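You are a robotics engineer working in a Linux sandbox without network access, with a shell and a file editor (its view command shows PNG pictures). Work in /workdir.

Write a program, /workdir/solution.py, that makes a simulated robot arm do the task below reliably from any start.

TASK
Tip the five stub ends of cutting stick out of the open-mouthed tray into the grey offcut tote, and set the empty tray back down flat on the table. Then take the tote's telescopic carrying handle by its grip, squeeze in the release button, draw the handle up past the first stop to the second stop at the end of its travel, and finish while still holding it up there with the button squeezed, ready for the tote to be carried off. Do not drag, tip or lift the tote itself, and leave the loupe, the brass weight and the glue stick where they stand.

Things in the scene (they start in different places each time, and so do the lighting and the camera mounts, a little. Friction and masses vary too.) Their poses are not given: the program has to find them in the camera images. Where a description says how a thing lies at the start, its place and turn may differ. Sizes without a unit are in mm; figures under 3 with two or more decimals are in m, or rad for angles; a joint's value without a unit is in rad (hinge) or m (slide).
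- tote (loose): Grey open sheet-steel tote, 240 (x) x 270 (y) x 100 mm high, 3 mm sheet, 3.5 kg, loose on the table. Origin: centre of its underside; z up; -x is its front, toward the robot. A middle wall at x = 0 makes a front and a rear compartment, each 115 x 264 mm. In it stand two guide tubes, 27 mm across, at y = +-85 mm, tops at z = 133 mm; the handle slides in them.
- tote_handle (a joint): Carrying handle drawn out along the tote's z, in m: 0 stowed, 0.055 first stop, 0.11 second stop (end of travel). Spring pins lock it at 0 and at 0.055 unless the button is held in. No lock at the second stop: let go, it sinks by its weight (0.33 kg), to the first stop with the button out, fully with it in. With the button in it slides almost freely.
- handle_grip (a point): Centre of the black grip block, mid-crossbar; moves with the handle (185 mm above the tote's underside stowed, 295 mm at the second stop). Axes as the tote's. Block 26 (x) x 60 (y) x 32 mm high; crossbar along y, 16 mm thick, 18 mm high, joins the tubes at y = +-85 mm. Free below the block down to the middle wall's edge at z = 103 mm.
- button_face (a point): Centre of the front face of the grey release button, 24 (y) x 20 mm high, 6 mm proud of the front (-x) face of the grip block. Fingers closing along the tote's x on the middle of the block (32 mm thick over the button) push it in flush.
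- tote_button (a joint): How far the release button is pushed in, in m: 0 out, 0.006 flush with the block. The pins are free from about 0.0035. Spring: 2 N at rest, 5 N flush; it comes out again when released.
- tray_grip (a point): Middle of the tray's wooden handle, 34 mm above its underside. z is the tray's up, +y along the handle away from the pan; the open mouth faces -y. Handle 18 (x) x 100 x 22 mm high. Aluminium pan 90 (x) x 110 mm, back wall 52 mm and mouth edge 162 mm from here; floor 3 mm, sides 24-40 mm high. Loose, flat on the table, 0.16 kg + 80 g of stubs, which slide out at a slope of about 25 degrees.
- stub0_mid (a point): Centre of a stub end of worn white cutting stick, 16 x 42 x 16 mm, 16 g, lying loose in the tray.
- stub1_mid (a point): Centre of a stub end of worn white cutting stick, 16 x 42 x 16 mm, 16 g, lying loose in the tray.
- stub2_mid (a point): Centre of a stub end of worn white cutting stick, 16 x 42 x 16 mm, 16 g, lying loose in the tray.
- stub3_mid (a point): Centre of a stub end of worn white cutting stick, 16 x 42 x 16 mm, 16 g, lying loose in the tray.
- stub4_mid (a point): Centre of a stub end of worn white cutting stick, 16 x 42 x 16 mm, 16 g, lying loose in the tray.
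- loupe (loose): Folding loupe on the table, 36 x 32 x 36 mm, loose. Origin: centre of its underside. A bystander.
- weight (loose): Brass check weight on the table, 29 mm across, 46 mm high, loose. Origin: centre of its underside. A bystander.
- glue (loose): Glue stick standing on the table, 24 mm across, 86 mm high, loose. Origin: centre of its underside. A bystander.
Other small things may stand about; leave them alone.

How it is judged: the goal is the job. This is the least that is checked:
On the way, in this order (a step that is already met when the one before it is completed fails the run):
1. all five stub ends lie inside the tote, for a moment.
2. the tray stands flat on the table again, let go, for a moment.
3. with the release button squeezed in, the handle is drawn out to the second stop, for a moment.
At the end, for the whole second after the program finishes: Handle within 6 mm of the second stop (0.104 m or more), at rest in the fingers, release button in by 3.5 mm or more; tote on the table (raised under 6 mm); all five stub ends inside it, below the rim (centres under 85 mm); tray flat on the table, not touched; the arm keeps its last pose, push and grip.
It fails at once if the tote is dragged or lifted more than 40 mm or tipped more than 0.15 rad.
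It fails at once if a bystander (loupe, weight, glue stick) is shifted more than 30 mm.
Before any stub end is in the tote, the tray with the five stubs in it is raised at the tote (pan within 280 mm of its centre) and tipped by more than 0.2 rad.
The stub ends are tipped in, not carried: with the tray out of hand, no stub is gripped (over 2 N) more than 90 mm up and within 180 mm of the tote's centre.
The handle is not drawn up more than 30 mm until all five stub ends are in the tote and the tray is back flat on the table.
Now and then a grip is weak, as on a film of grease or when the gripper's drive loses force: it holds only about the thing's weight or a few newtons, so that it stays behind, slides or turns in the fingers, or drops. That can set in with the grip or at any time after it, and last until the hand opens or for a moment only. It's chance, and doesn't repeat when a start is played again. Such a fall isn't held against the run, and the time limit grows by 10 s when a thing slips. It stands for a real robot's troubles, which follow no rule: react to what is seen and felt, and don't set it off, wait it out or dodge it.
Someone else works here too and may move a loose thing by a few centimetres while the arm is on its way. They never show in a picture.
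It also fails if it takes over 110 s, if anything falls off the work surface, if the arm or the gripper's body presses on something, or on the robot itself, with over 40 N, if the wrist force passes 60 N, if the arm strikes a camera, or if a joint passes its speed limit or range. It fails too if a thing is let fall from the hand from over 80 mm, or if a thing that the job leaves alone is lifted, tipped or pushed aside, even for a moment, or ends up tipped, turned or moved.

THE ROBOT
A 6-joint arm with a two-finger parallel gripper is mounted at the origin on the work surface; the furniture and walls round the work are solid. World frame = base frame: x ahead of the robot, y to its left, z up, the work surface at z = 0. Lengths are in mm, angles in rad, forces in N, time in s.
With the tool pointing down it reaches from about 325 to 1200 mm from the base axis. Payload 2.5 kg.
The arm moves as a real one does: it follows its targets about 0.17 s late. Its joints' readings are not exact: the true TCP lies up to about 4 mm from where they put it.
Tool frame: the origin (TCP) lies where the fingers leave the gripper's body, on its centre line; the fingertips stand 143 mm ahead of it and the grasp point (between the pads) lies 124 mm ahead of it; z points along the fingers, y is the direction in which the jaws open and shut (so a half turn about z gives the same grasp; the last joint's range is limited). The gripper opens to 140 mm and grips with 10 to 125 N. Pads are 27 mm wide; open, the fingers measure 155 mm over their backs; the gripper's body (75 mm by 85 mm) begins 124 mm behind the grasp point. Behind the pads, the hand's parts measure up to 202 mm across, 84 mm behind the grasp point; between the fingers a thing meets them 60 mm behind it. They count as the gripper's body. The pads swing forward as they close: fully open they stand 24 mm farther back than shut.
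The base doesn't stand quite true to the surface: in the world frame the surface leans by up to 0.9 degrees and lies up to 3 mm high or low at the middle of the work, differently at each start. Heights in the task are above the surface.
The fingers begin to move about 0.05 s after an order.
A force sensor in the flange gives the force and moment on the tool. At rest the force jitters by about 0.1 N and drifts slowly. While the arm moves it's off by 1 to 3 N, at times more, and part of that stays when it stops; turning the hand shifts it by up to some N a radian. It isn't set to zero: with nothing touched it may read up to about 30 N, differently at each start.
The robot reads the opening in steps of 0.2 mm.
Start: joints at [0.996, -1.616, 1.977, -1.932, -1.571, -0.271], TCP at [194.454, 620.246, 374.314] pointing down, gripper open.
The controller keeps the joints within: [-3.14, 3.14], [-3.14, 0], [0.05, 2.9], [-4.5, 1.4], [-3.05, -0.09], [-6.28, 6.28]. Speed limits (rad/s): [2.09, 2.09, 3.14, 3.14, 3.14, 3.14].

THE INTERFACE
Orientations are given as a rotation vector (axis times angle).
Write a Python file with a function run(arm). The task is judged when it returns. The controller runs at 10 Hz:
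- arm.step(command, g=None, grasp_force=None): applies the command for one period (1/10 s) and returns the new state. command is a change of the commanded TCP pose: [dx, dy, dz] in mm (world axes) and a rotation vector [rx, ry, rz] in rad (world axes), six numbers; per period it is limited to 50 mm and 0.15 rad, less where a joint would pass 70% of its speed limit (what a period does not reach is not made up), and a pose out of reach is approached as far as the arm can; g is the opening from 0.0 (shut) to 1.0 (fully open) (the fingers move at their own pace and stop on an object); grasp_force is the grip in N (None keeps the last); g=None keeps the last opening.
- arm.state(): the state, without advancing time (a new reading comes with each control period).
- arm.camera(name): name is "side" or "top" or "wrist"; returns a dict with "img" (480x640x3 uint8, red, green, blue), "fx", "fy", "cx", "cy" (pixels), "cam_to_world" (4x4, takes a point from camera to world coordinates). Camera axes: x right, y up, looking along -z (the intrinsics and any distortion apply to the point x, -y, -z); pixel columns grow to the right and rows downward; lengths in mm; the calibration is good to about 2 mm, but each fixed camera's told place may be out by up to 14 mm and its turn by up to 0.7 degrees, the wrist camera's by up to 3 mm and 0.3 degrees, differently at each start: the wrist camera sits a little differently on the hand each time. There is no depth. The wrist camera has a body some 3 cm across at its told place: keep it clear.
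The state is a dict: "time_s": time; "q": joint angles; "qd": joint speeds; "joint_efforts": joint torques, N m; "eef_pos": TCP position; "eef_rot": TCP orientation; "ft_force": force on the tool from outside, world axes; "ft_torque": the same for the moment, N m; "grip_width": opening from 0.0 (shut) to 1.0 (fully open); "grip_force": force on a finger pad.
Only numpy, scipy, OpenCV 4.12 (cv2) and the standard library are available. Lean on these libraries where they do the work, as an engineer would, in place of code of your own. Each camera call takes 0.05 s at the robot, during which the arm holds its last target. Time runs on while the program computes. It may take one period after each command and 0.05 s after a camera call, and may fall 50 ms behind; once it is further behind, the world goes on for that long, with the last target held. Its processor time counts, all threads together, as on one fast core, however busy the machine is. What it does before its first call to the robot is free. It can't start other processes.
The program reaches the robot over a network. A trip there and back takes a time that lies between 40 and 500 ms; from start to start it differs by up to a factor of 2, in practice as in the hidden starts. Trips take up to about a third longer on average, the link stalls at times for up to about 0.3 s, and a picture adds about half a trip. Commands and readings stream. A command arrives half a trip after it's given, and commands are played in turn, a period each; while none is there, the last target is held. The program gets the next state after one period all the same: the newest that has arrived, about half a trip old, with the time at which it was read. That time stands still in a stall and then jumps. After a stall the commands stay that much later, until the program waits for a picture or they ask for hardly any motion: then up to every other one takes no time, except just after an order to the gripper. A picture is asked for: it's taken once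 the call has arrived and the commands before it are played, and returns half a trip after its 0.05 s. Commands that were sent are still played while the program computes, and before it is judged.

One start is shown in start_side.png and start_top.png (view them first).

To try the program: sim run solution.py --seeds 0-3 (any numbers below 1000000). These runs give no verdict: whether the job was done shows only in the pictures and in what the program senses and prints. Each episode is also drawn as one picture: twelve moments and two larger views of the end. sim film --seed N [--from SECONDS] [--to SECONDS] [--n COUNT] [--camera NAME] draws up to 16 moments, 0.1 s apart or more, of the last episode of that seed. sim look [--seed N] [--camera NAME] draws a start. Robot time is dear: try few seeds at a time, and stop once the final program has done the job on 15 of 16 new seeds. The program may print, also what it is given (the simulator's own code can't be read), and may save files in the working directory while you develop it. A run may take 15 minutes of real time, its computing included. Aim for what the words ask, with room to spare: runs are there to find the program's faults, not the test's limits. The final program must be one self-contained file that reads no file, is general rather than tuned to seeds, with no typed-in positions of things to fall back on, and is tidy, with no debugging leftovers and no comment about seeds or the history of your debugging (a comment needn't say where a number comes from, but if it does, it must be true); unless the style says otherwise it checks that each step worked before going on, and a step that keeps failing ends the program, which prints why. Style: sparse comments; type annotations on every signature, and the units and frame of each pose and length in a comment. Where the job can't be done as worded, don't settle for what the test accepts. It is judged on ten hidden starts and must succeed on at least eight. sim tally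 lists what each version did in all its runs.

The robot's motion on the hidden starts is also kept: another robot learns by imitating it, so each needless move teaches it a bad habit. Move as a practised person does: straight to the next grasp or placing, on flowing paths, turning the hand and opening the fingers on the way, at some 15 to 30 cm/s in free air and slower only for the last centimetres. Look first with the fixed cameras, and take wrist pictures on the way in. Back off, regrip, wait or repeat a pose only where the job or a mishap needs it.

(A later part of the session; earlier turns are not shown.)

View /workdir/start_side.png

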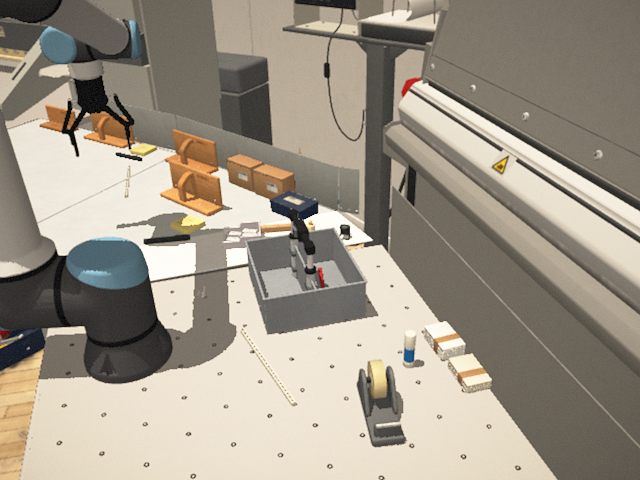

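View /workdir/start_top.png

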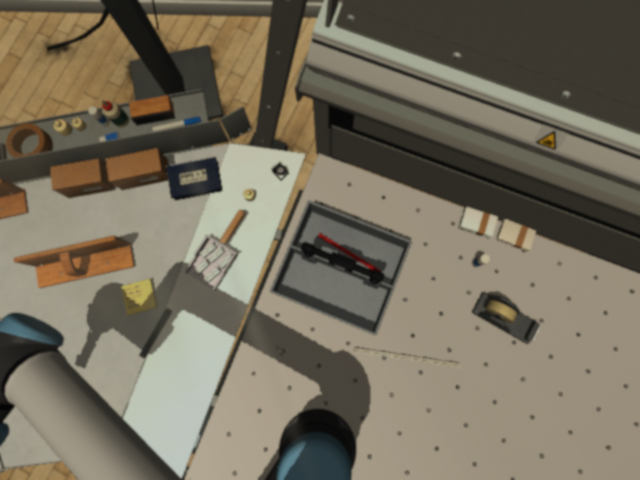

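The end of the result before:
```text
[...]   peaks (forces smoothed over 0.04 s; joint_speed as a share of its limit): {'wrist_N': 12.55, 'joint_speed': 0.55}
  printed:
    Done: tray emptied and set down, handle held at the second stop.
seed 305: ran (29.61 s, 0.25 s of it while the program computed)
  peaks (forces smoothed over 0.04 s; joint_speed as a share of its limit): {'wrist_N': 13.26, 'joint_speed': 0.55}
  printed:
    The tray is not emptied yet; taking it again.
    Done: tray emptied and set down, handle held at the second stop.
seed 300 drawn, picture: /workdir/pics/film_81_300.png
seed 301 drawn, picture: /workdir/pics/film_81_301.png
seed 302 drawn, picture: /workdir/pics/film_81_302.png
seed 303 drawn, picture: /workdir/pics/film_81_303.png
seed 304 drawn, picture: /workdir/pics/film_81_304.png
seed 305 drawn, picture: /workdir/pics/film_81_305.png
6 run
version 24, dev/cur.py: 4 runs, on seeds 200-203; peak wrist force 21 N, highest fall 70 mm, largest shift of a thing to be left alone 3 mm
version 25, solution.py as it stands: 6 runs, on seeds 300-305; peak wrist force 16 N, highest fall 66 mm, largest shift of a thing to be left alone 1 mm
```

```bash
cd /workdir && sim run solution.py --seeds 306-315; sim tally | tail -1; ls pics | grep -E '_3(0|1)[0-9]'
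```

```text
seed 306: ran (24.62 s, 0.18 s of it while the program computed)
  peaks (forces smoothed over 0.04 s; joint_speed as a share of its limit): {'wrist_N': 12.94, 'joint_speed': 0.39}
  printed:
    Done: tray emptied and set down, handle held at the second stop.
seed 307: ran (28.39 s, 0.29 s of it while the program computed)
  peaks (forces smoothed over 0.04 s; joint_speed as a share of its limit): {'wrist_N': 12.04, 'joint_speed': 0.48}
  printed:
    The tray is not emptied yet; taking it again.
    Done: tray emptied and set down, handle held at the second stop.
seed 308: ran (24.27 s, 0.23 s of it while the program computed)
  peaks (forces smoothed over 0.04 s; joint_speed as a share of its limit): {'wrist_N': 16.88, 'joint_speed': 0.38}
  printed:
    Done: tray emptied and set down, handle held at the second stop.
seed 309: ran (25.62 s, 0.18 s of it while the program computed)
  peaks (forces smoothed over 0.04 s; joint_speed as a share of its limit): {'wrist_N': 13.92, 'joint_speed': 0.43}
  printed:
    Done: tray emptied and set down, handle held at the second stop.
seed 310: ran (25.74 s, 0.17 s of it while the program computed)
  peaks (forces smoothed over 0.04 s; joint_speed as a share of its limit): {'wrist_N': 19.36, 'joint_speed': 0.51}
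  printed:
    Done: tray emptied and set down, handle held at the second stop.
seed 311: ran (25.71 s, 0.17 s of it while the program computed)
  peaks (forces smoothed over 0.04 s; joint_speed as a share of its limit): {'wrist_N': 16.68, 'joint_speed': 0.49}
  printed:
    Done: tray emptied and set down, handle held at the second stop.
seed 312: ran (25.04 s, 0.21 s of it while the program computed)
  peaks (forces smoothed over 0.04 s; joint_speed as a share of its limit): {'wrist_N': 14.67, 'joint_speed': 0.48}
  printed:
    Done: tray emptied and set down, handle held at the second stop.
seed 313: ran (23.78 s, 0.21 s of it while the program computed)
  peaks (forces smoothed over 0.04 s; joint_speed as a share of its limit): {'wrist_N': 18.31, 'joint_speed': 0.44}
  printed:
    Done: tray emptied and set down, handle held at the second stop.
seed 314: ran (25.82 s, 0.2 s of it while the program computed)
  peaks (forces smoothed over 0.04 s; joint_speed as a share of its limit): {'wrist_N': 13.37, 'joint_speed': 0.52}
  printed:
    Done: tray emptied and set down, handle held at the second stop.
seed 315: ran (25.53 s, 0.21 s of it while the program computed)
  peaks (forces smoothed over 0.04 s; joint_speed as a share of its limit): {'wrist_N': 17.19, 'joint_speed': 0.49}
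  printed:
    Done: tray emptied and set down, handle held at the second stop.
seed 306 drawn, picture: /workdir/pics/film_91_306.png
seed 307 drawn, picture: /workdir/pics/film_91_307.png
seed 308 drawn, picture: /workdir/pics/film_91_308.png
seed 309 drawn, picture: /workdir/pics/film_91_309.png
seed 310 drawn, picture: /workdir/pics/film_91_310.png
seed 311 drawn, picture: /workdir/pics/film_91_311.png
seed 312 drawn, picture: /workdir/pics/film_91_312.png
seed 313 drawn, picture: /workdir/pics/film_91_313.png
seed 314 drawn, picture: /workdir/pics/film_91_314.png
seed 315 drawn, picture: /workdir/pics/film_91_315.png
10 run
version 25, solution.py as it stands: 16 runs, on seeds 300-315; peak wrist force 19 N, highest fall 68 mm, largest shift of a thing to be left alone 2 mm
film_81_300.png
film_81_301.png
film_81_302.png
film_81_303.png
film_81_304.png
film_81_305.png
film_91_306.png
film_91_307.png
film_91_308.png
film_91_309.png
film_91_310.png
film_91_311.png
film_91_312.png
film_91_313.png
film_91_314.png
film_91_315.png
```

```bash
cd /workdir && cp solution.py dev/v5.py && python3 - <<'E'
import cv2,glob,numpy as np
f=sorted(glob.glob('pics/film_*_3[01][0-9].png'),key=lambda s:s[-7:])
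ims=[cv2.putText(cv2.resize(cv2.imread(x)[675:],None,fx=.8,fy=.8),x[-7:-4],(200,30),0,1,(0,0,255),2) for x in f]
for k in (0,1):
    p=ims[8*k:8*k+8];cv2.imwrite(f'dev/e{k}.png',np.vstack([np.hstack(p[i:i+2]) for i in range(0,8,2)]))
E
```

View /workdir/dev/e0.png

View /workdir/dev/e1.png

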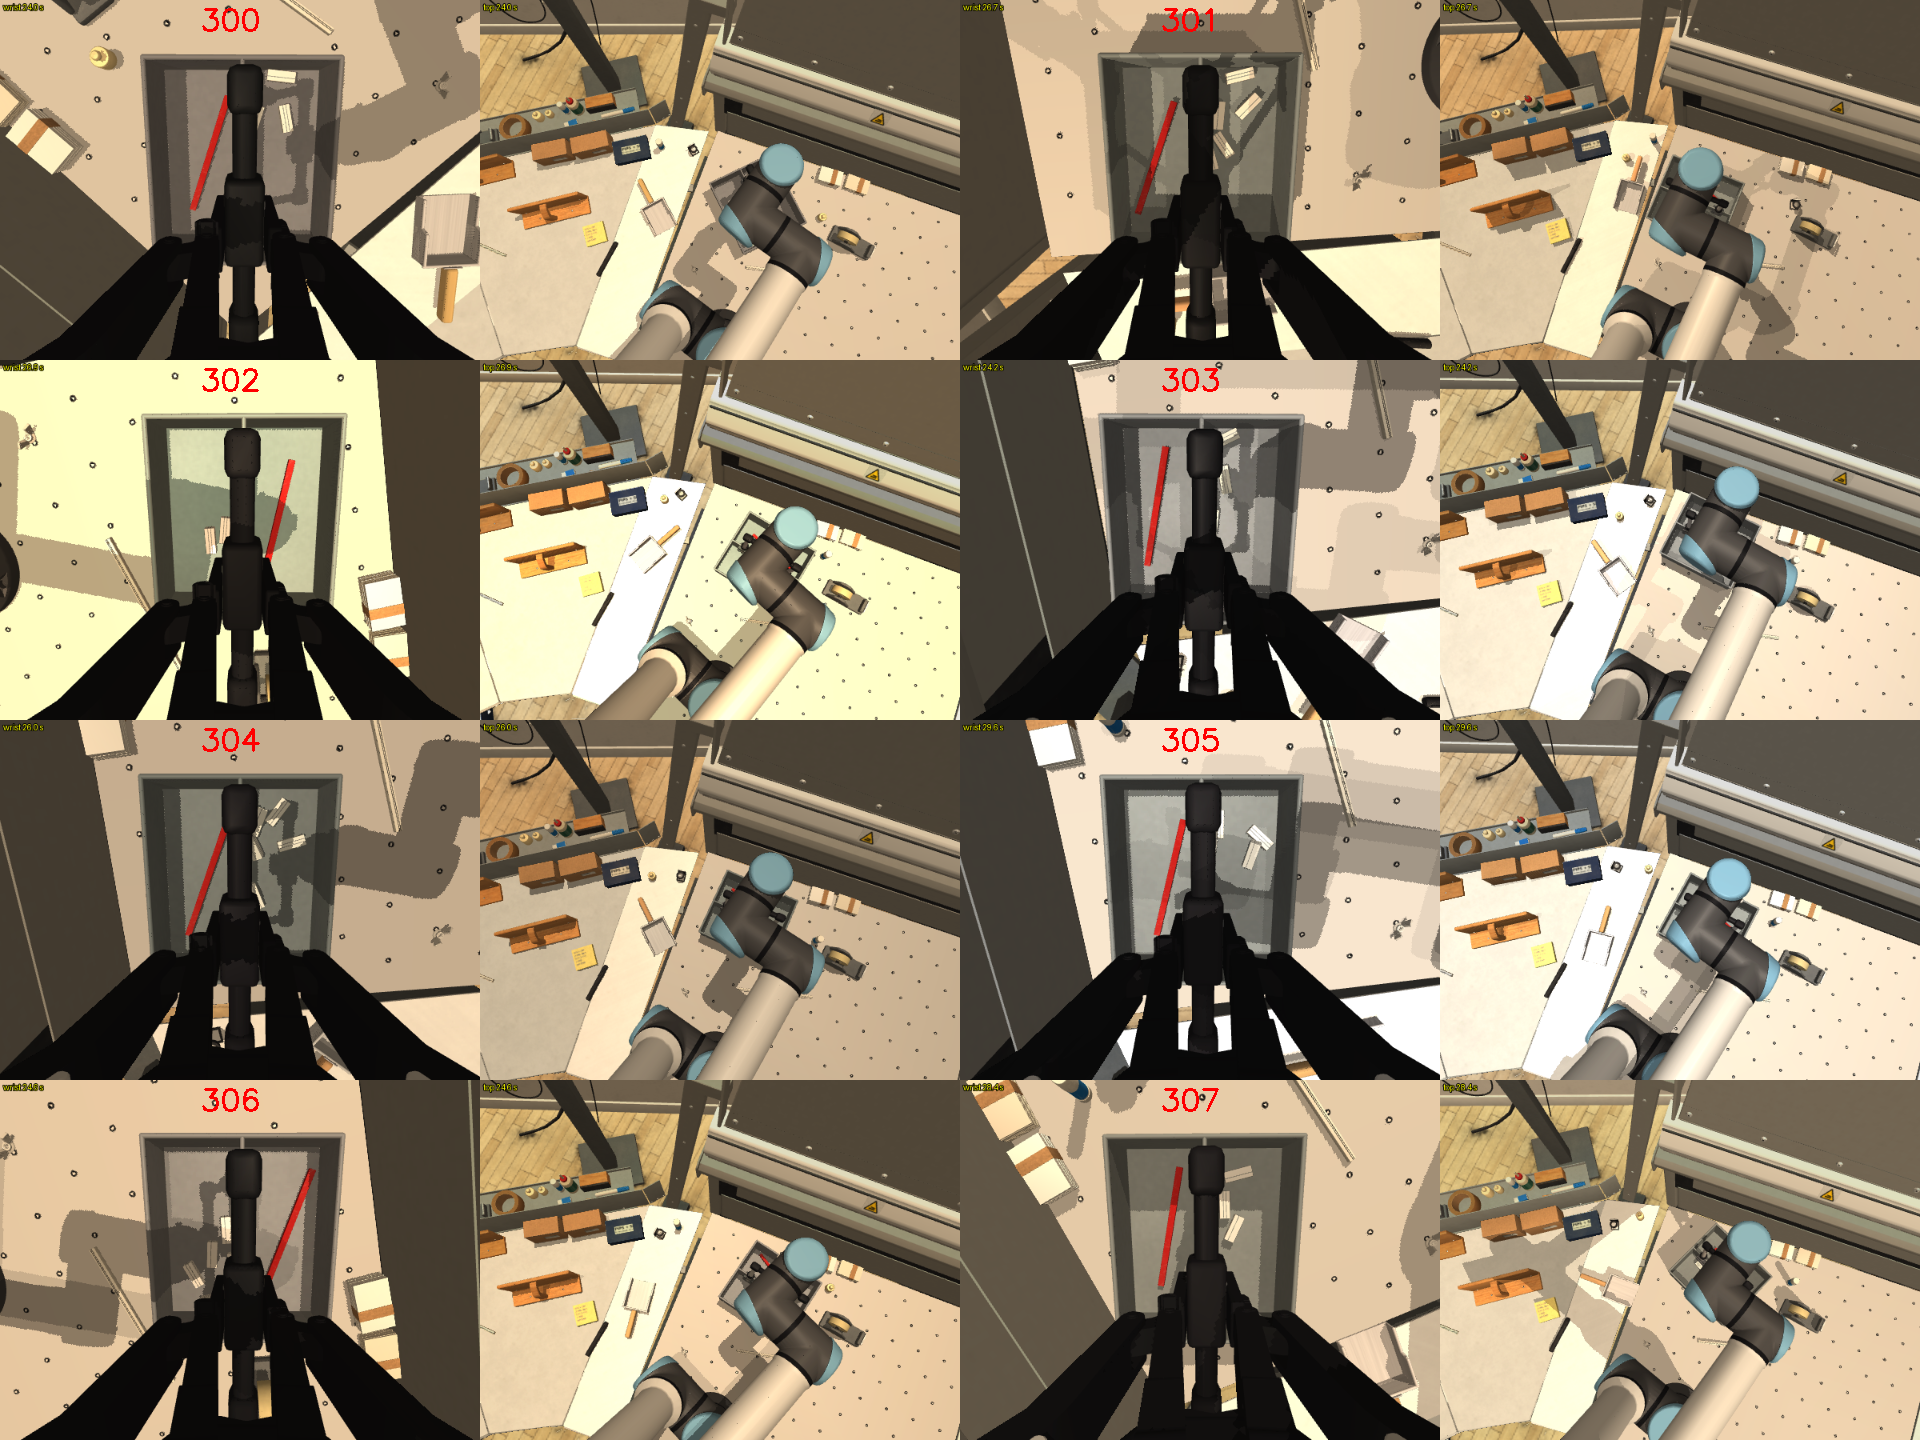

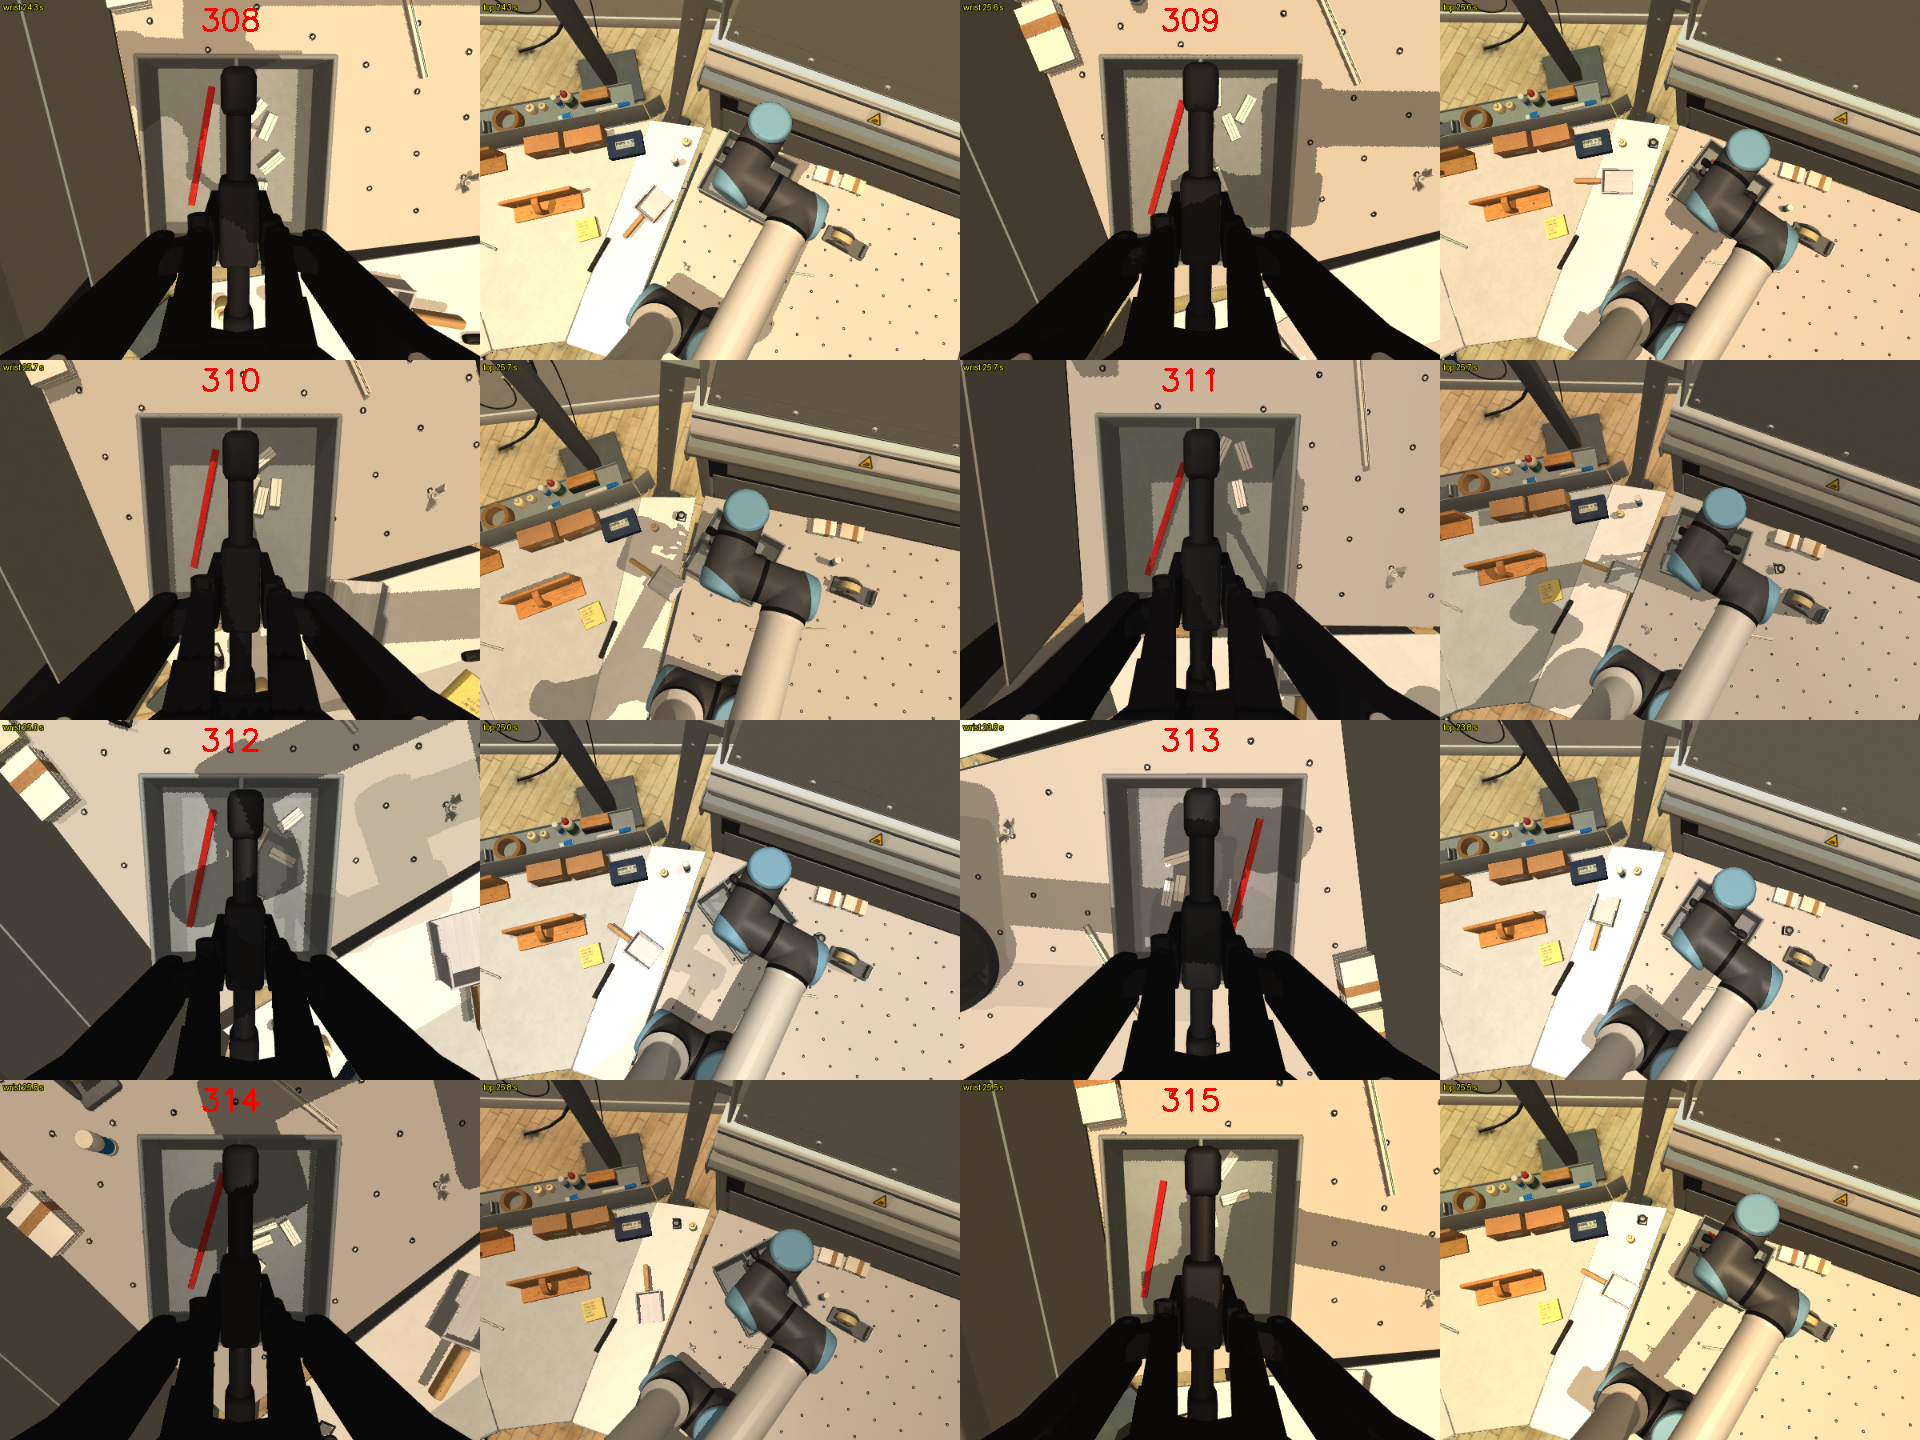

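```bash
cd /workdir && sim film --seed 305 --from 4.8 --to 9.3 --n 12 --camera wrist; sim film --seed 307 --from 4.8 --to 9.3 --n 12 --camera wrist; grep -n "POUR\|BARE\|^[A-Z_]* = " solution.py | head -50; python3 -m pyflakes solution.py 2>/dev/null; sed -n 418,436p solution.py
```

```text
picture: /workdir/pics/part_6_305.png
picture: /workdir/pics/part_7_307.png
20:PERIOD = 0.1            # s
21:SPEED = 260.0           # mm/s in free air
22:TURN_RATE = 1.3         # rad/s of heading
23:TILT_RATE = 0.9         # rad/s of tilt
24:TURN_ROOM = 5.2         # rad of heading each way, which keeps the last joint in range when pouring
25:FULL_OPENING = 140.0    # mm
26:GRASP_POINT = 124.0     # mm along tool z
27:CARRY_Z = 250.0         # mm, grasp point; a level tray then clears the stowed handle
28:ARM_STIFFNESS = 11.0    # N/mm, vertical
29:TILT = np.array([0.0, 0.0, 0.0, 0.0, 1.0])  # change of hand pose for 1 rad of tilt
30:TRIES = 4
31:BARE_PAN = 70.0         # mm2 of stub lines, under which the pan is empty
33:TRAY_HOLD = np.array([0.0, -20.0, 34.0])    # mm, tray frame: where the pads hold the handle
34:MOUTH = np.array([142.0, 0.0, 34.0])        # mm from the grasp point, tool axes: lip of the held tray
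35:POUR_SPOT = np.array([-62.0, 15.0, 0.0])    # mm, tote frame: under the lip while pouring
37:POUR_PATH = ((25.0, 160.0, 0.15), (3.0, 112.0, 0.42), (0.0, 94.0, 0.73))
38:STEEP_POUR_PATH = (*POUR_PATH, (0.0, 94.0, 0.93))
39:CARRY_TILT = -0.3       # rad, mouth up
40:SIGHT_SETBACK = 145.0   # mm from the pour spot back to the grasp point, when sighting the tote
41:LIGHT_HOLD = 17.6       # mm of opening at which the tray's handle can pivot between the pads
42:RIM = (124.0, 139.0)    # mm, tote frame: half sizes over the rolled rim
43:BLOCK_Z = 185.0         # mm, tote frame: centre of the stowed grip block
44:FIRST_STOP = 55.0       # mm of handle travel
45:SECOND_STOP = 110.0     # mm of handle travel
216:TOTE = {drawn: tote_outline(drawn) for drawn in (0.0, FIRST_STOP)}
425:            if tipped and lines < BARE_PAN:
431:                if self.put_tray_back() < BARE_PAN and tipped:
523:        spot = point_on(self.tote, POUR_SPOT)
533:        lip = point_on(self.tote, POUR_SPOT) + [-short * np.cos(pose[3]), -short * np.sin(pose[3]), height]
556:        dip = [self.pour_pose(*lip, hold) for lip in (STEEP_POUR_PATH if steep else POUR_PATH)]

    def empty_tray(self) -> None:
        """Tip the stubs into the tote and stand the tray on the table again."""
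        full, tipped = 0.0, False
        for _ in range(TRIES):
            lines = self.approach_tray()
            full = max(full, lines)
            if tipped and lines < BARE_PAN:
                return
            if not tipped and lines < 0.5 * full:
                raise Failure("stub ends were spilled on the table when the tray slipped")
            if self.lift_tray():
                tipped |= self.pour(steep=tipped)
                if self.put_tray_back() < BARE_PAN and tipped:
                    return
            print("The tray is not emptied yet; taking it again.")
        raise Failure("the tray could not be emptied into the tote")

    def tray_grasp(self) -> Array:
```

View /workdir/pics/part_6_305.png

View /workdir/pics/part_7_307.png

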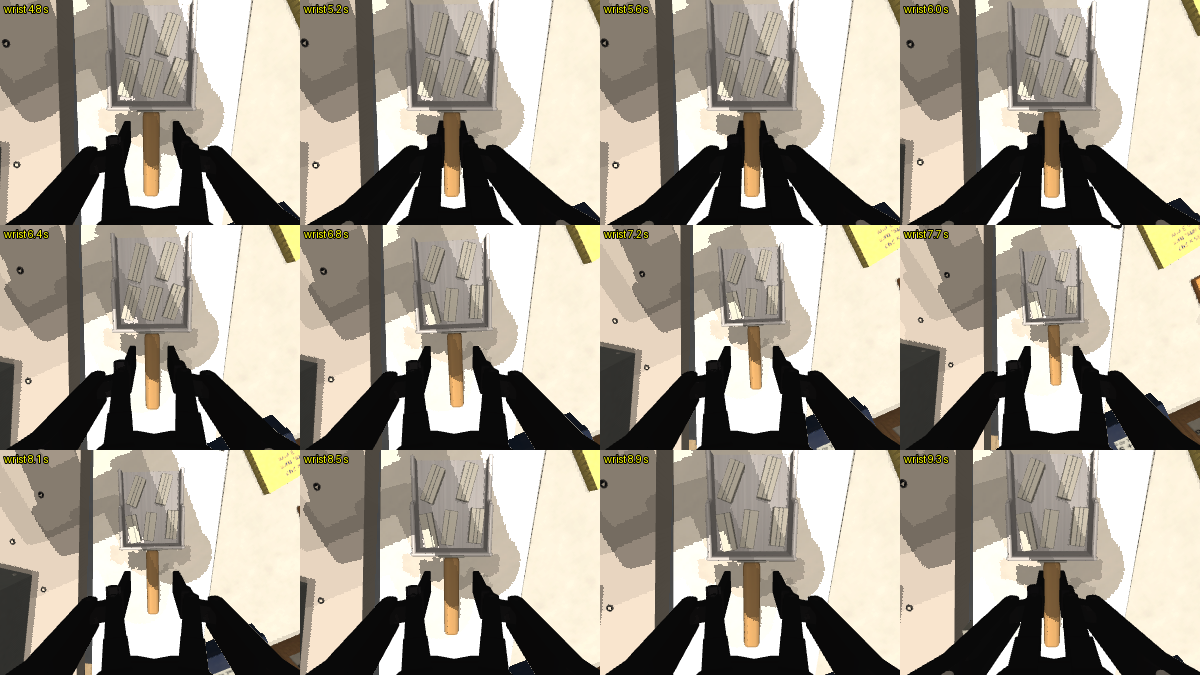

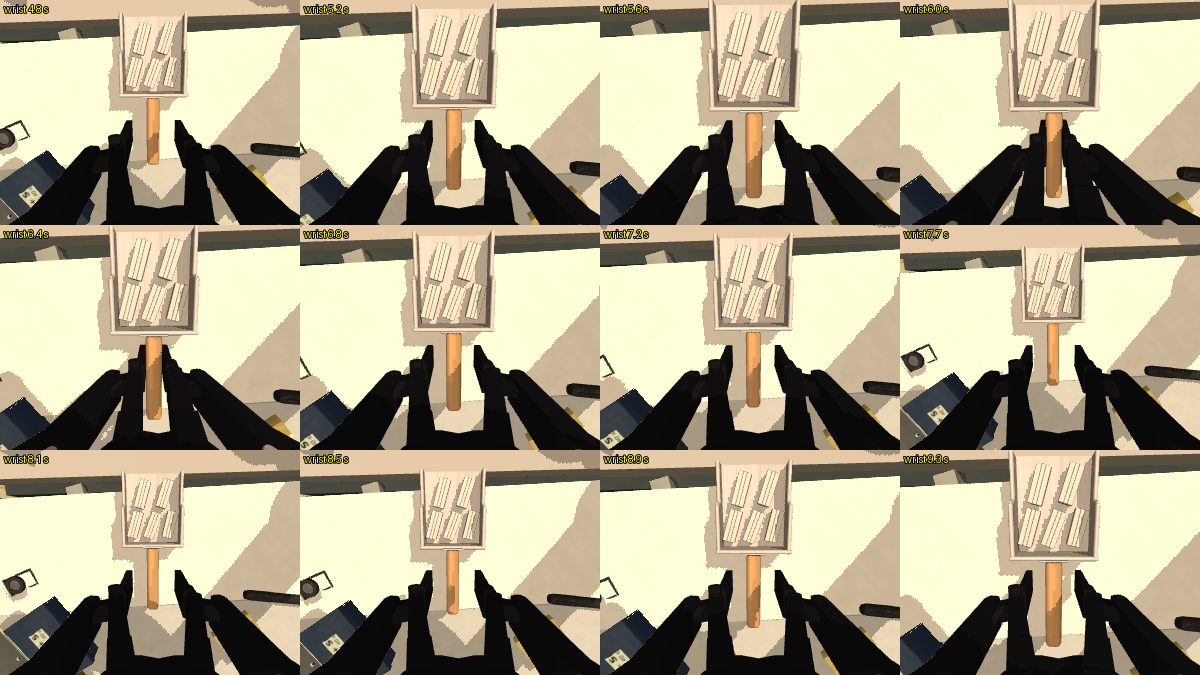

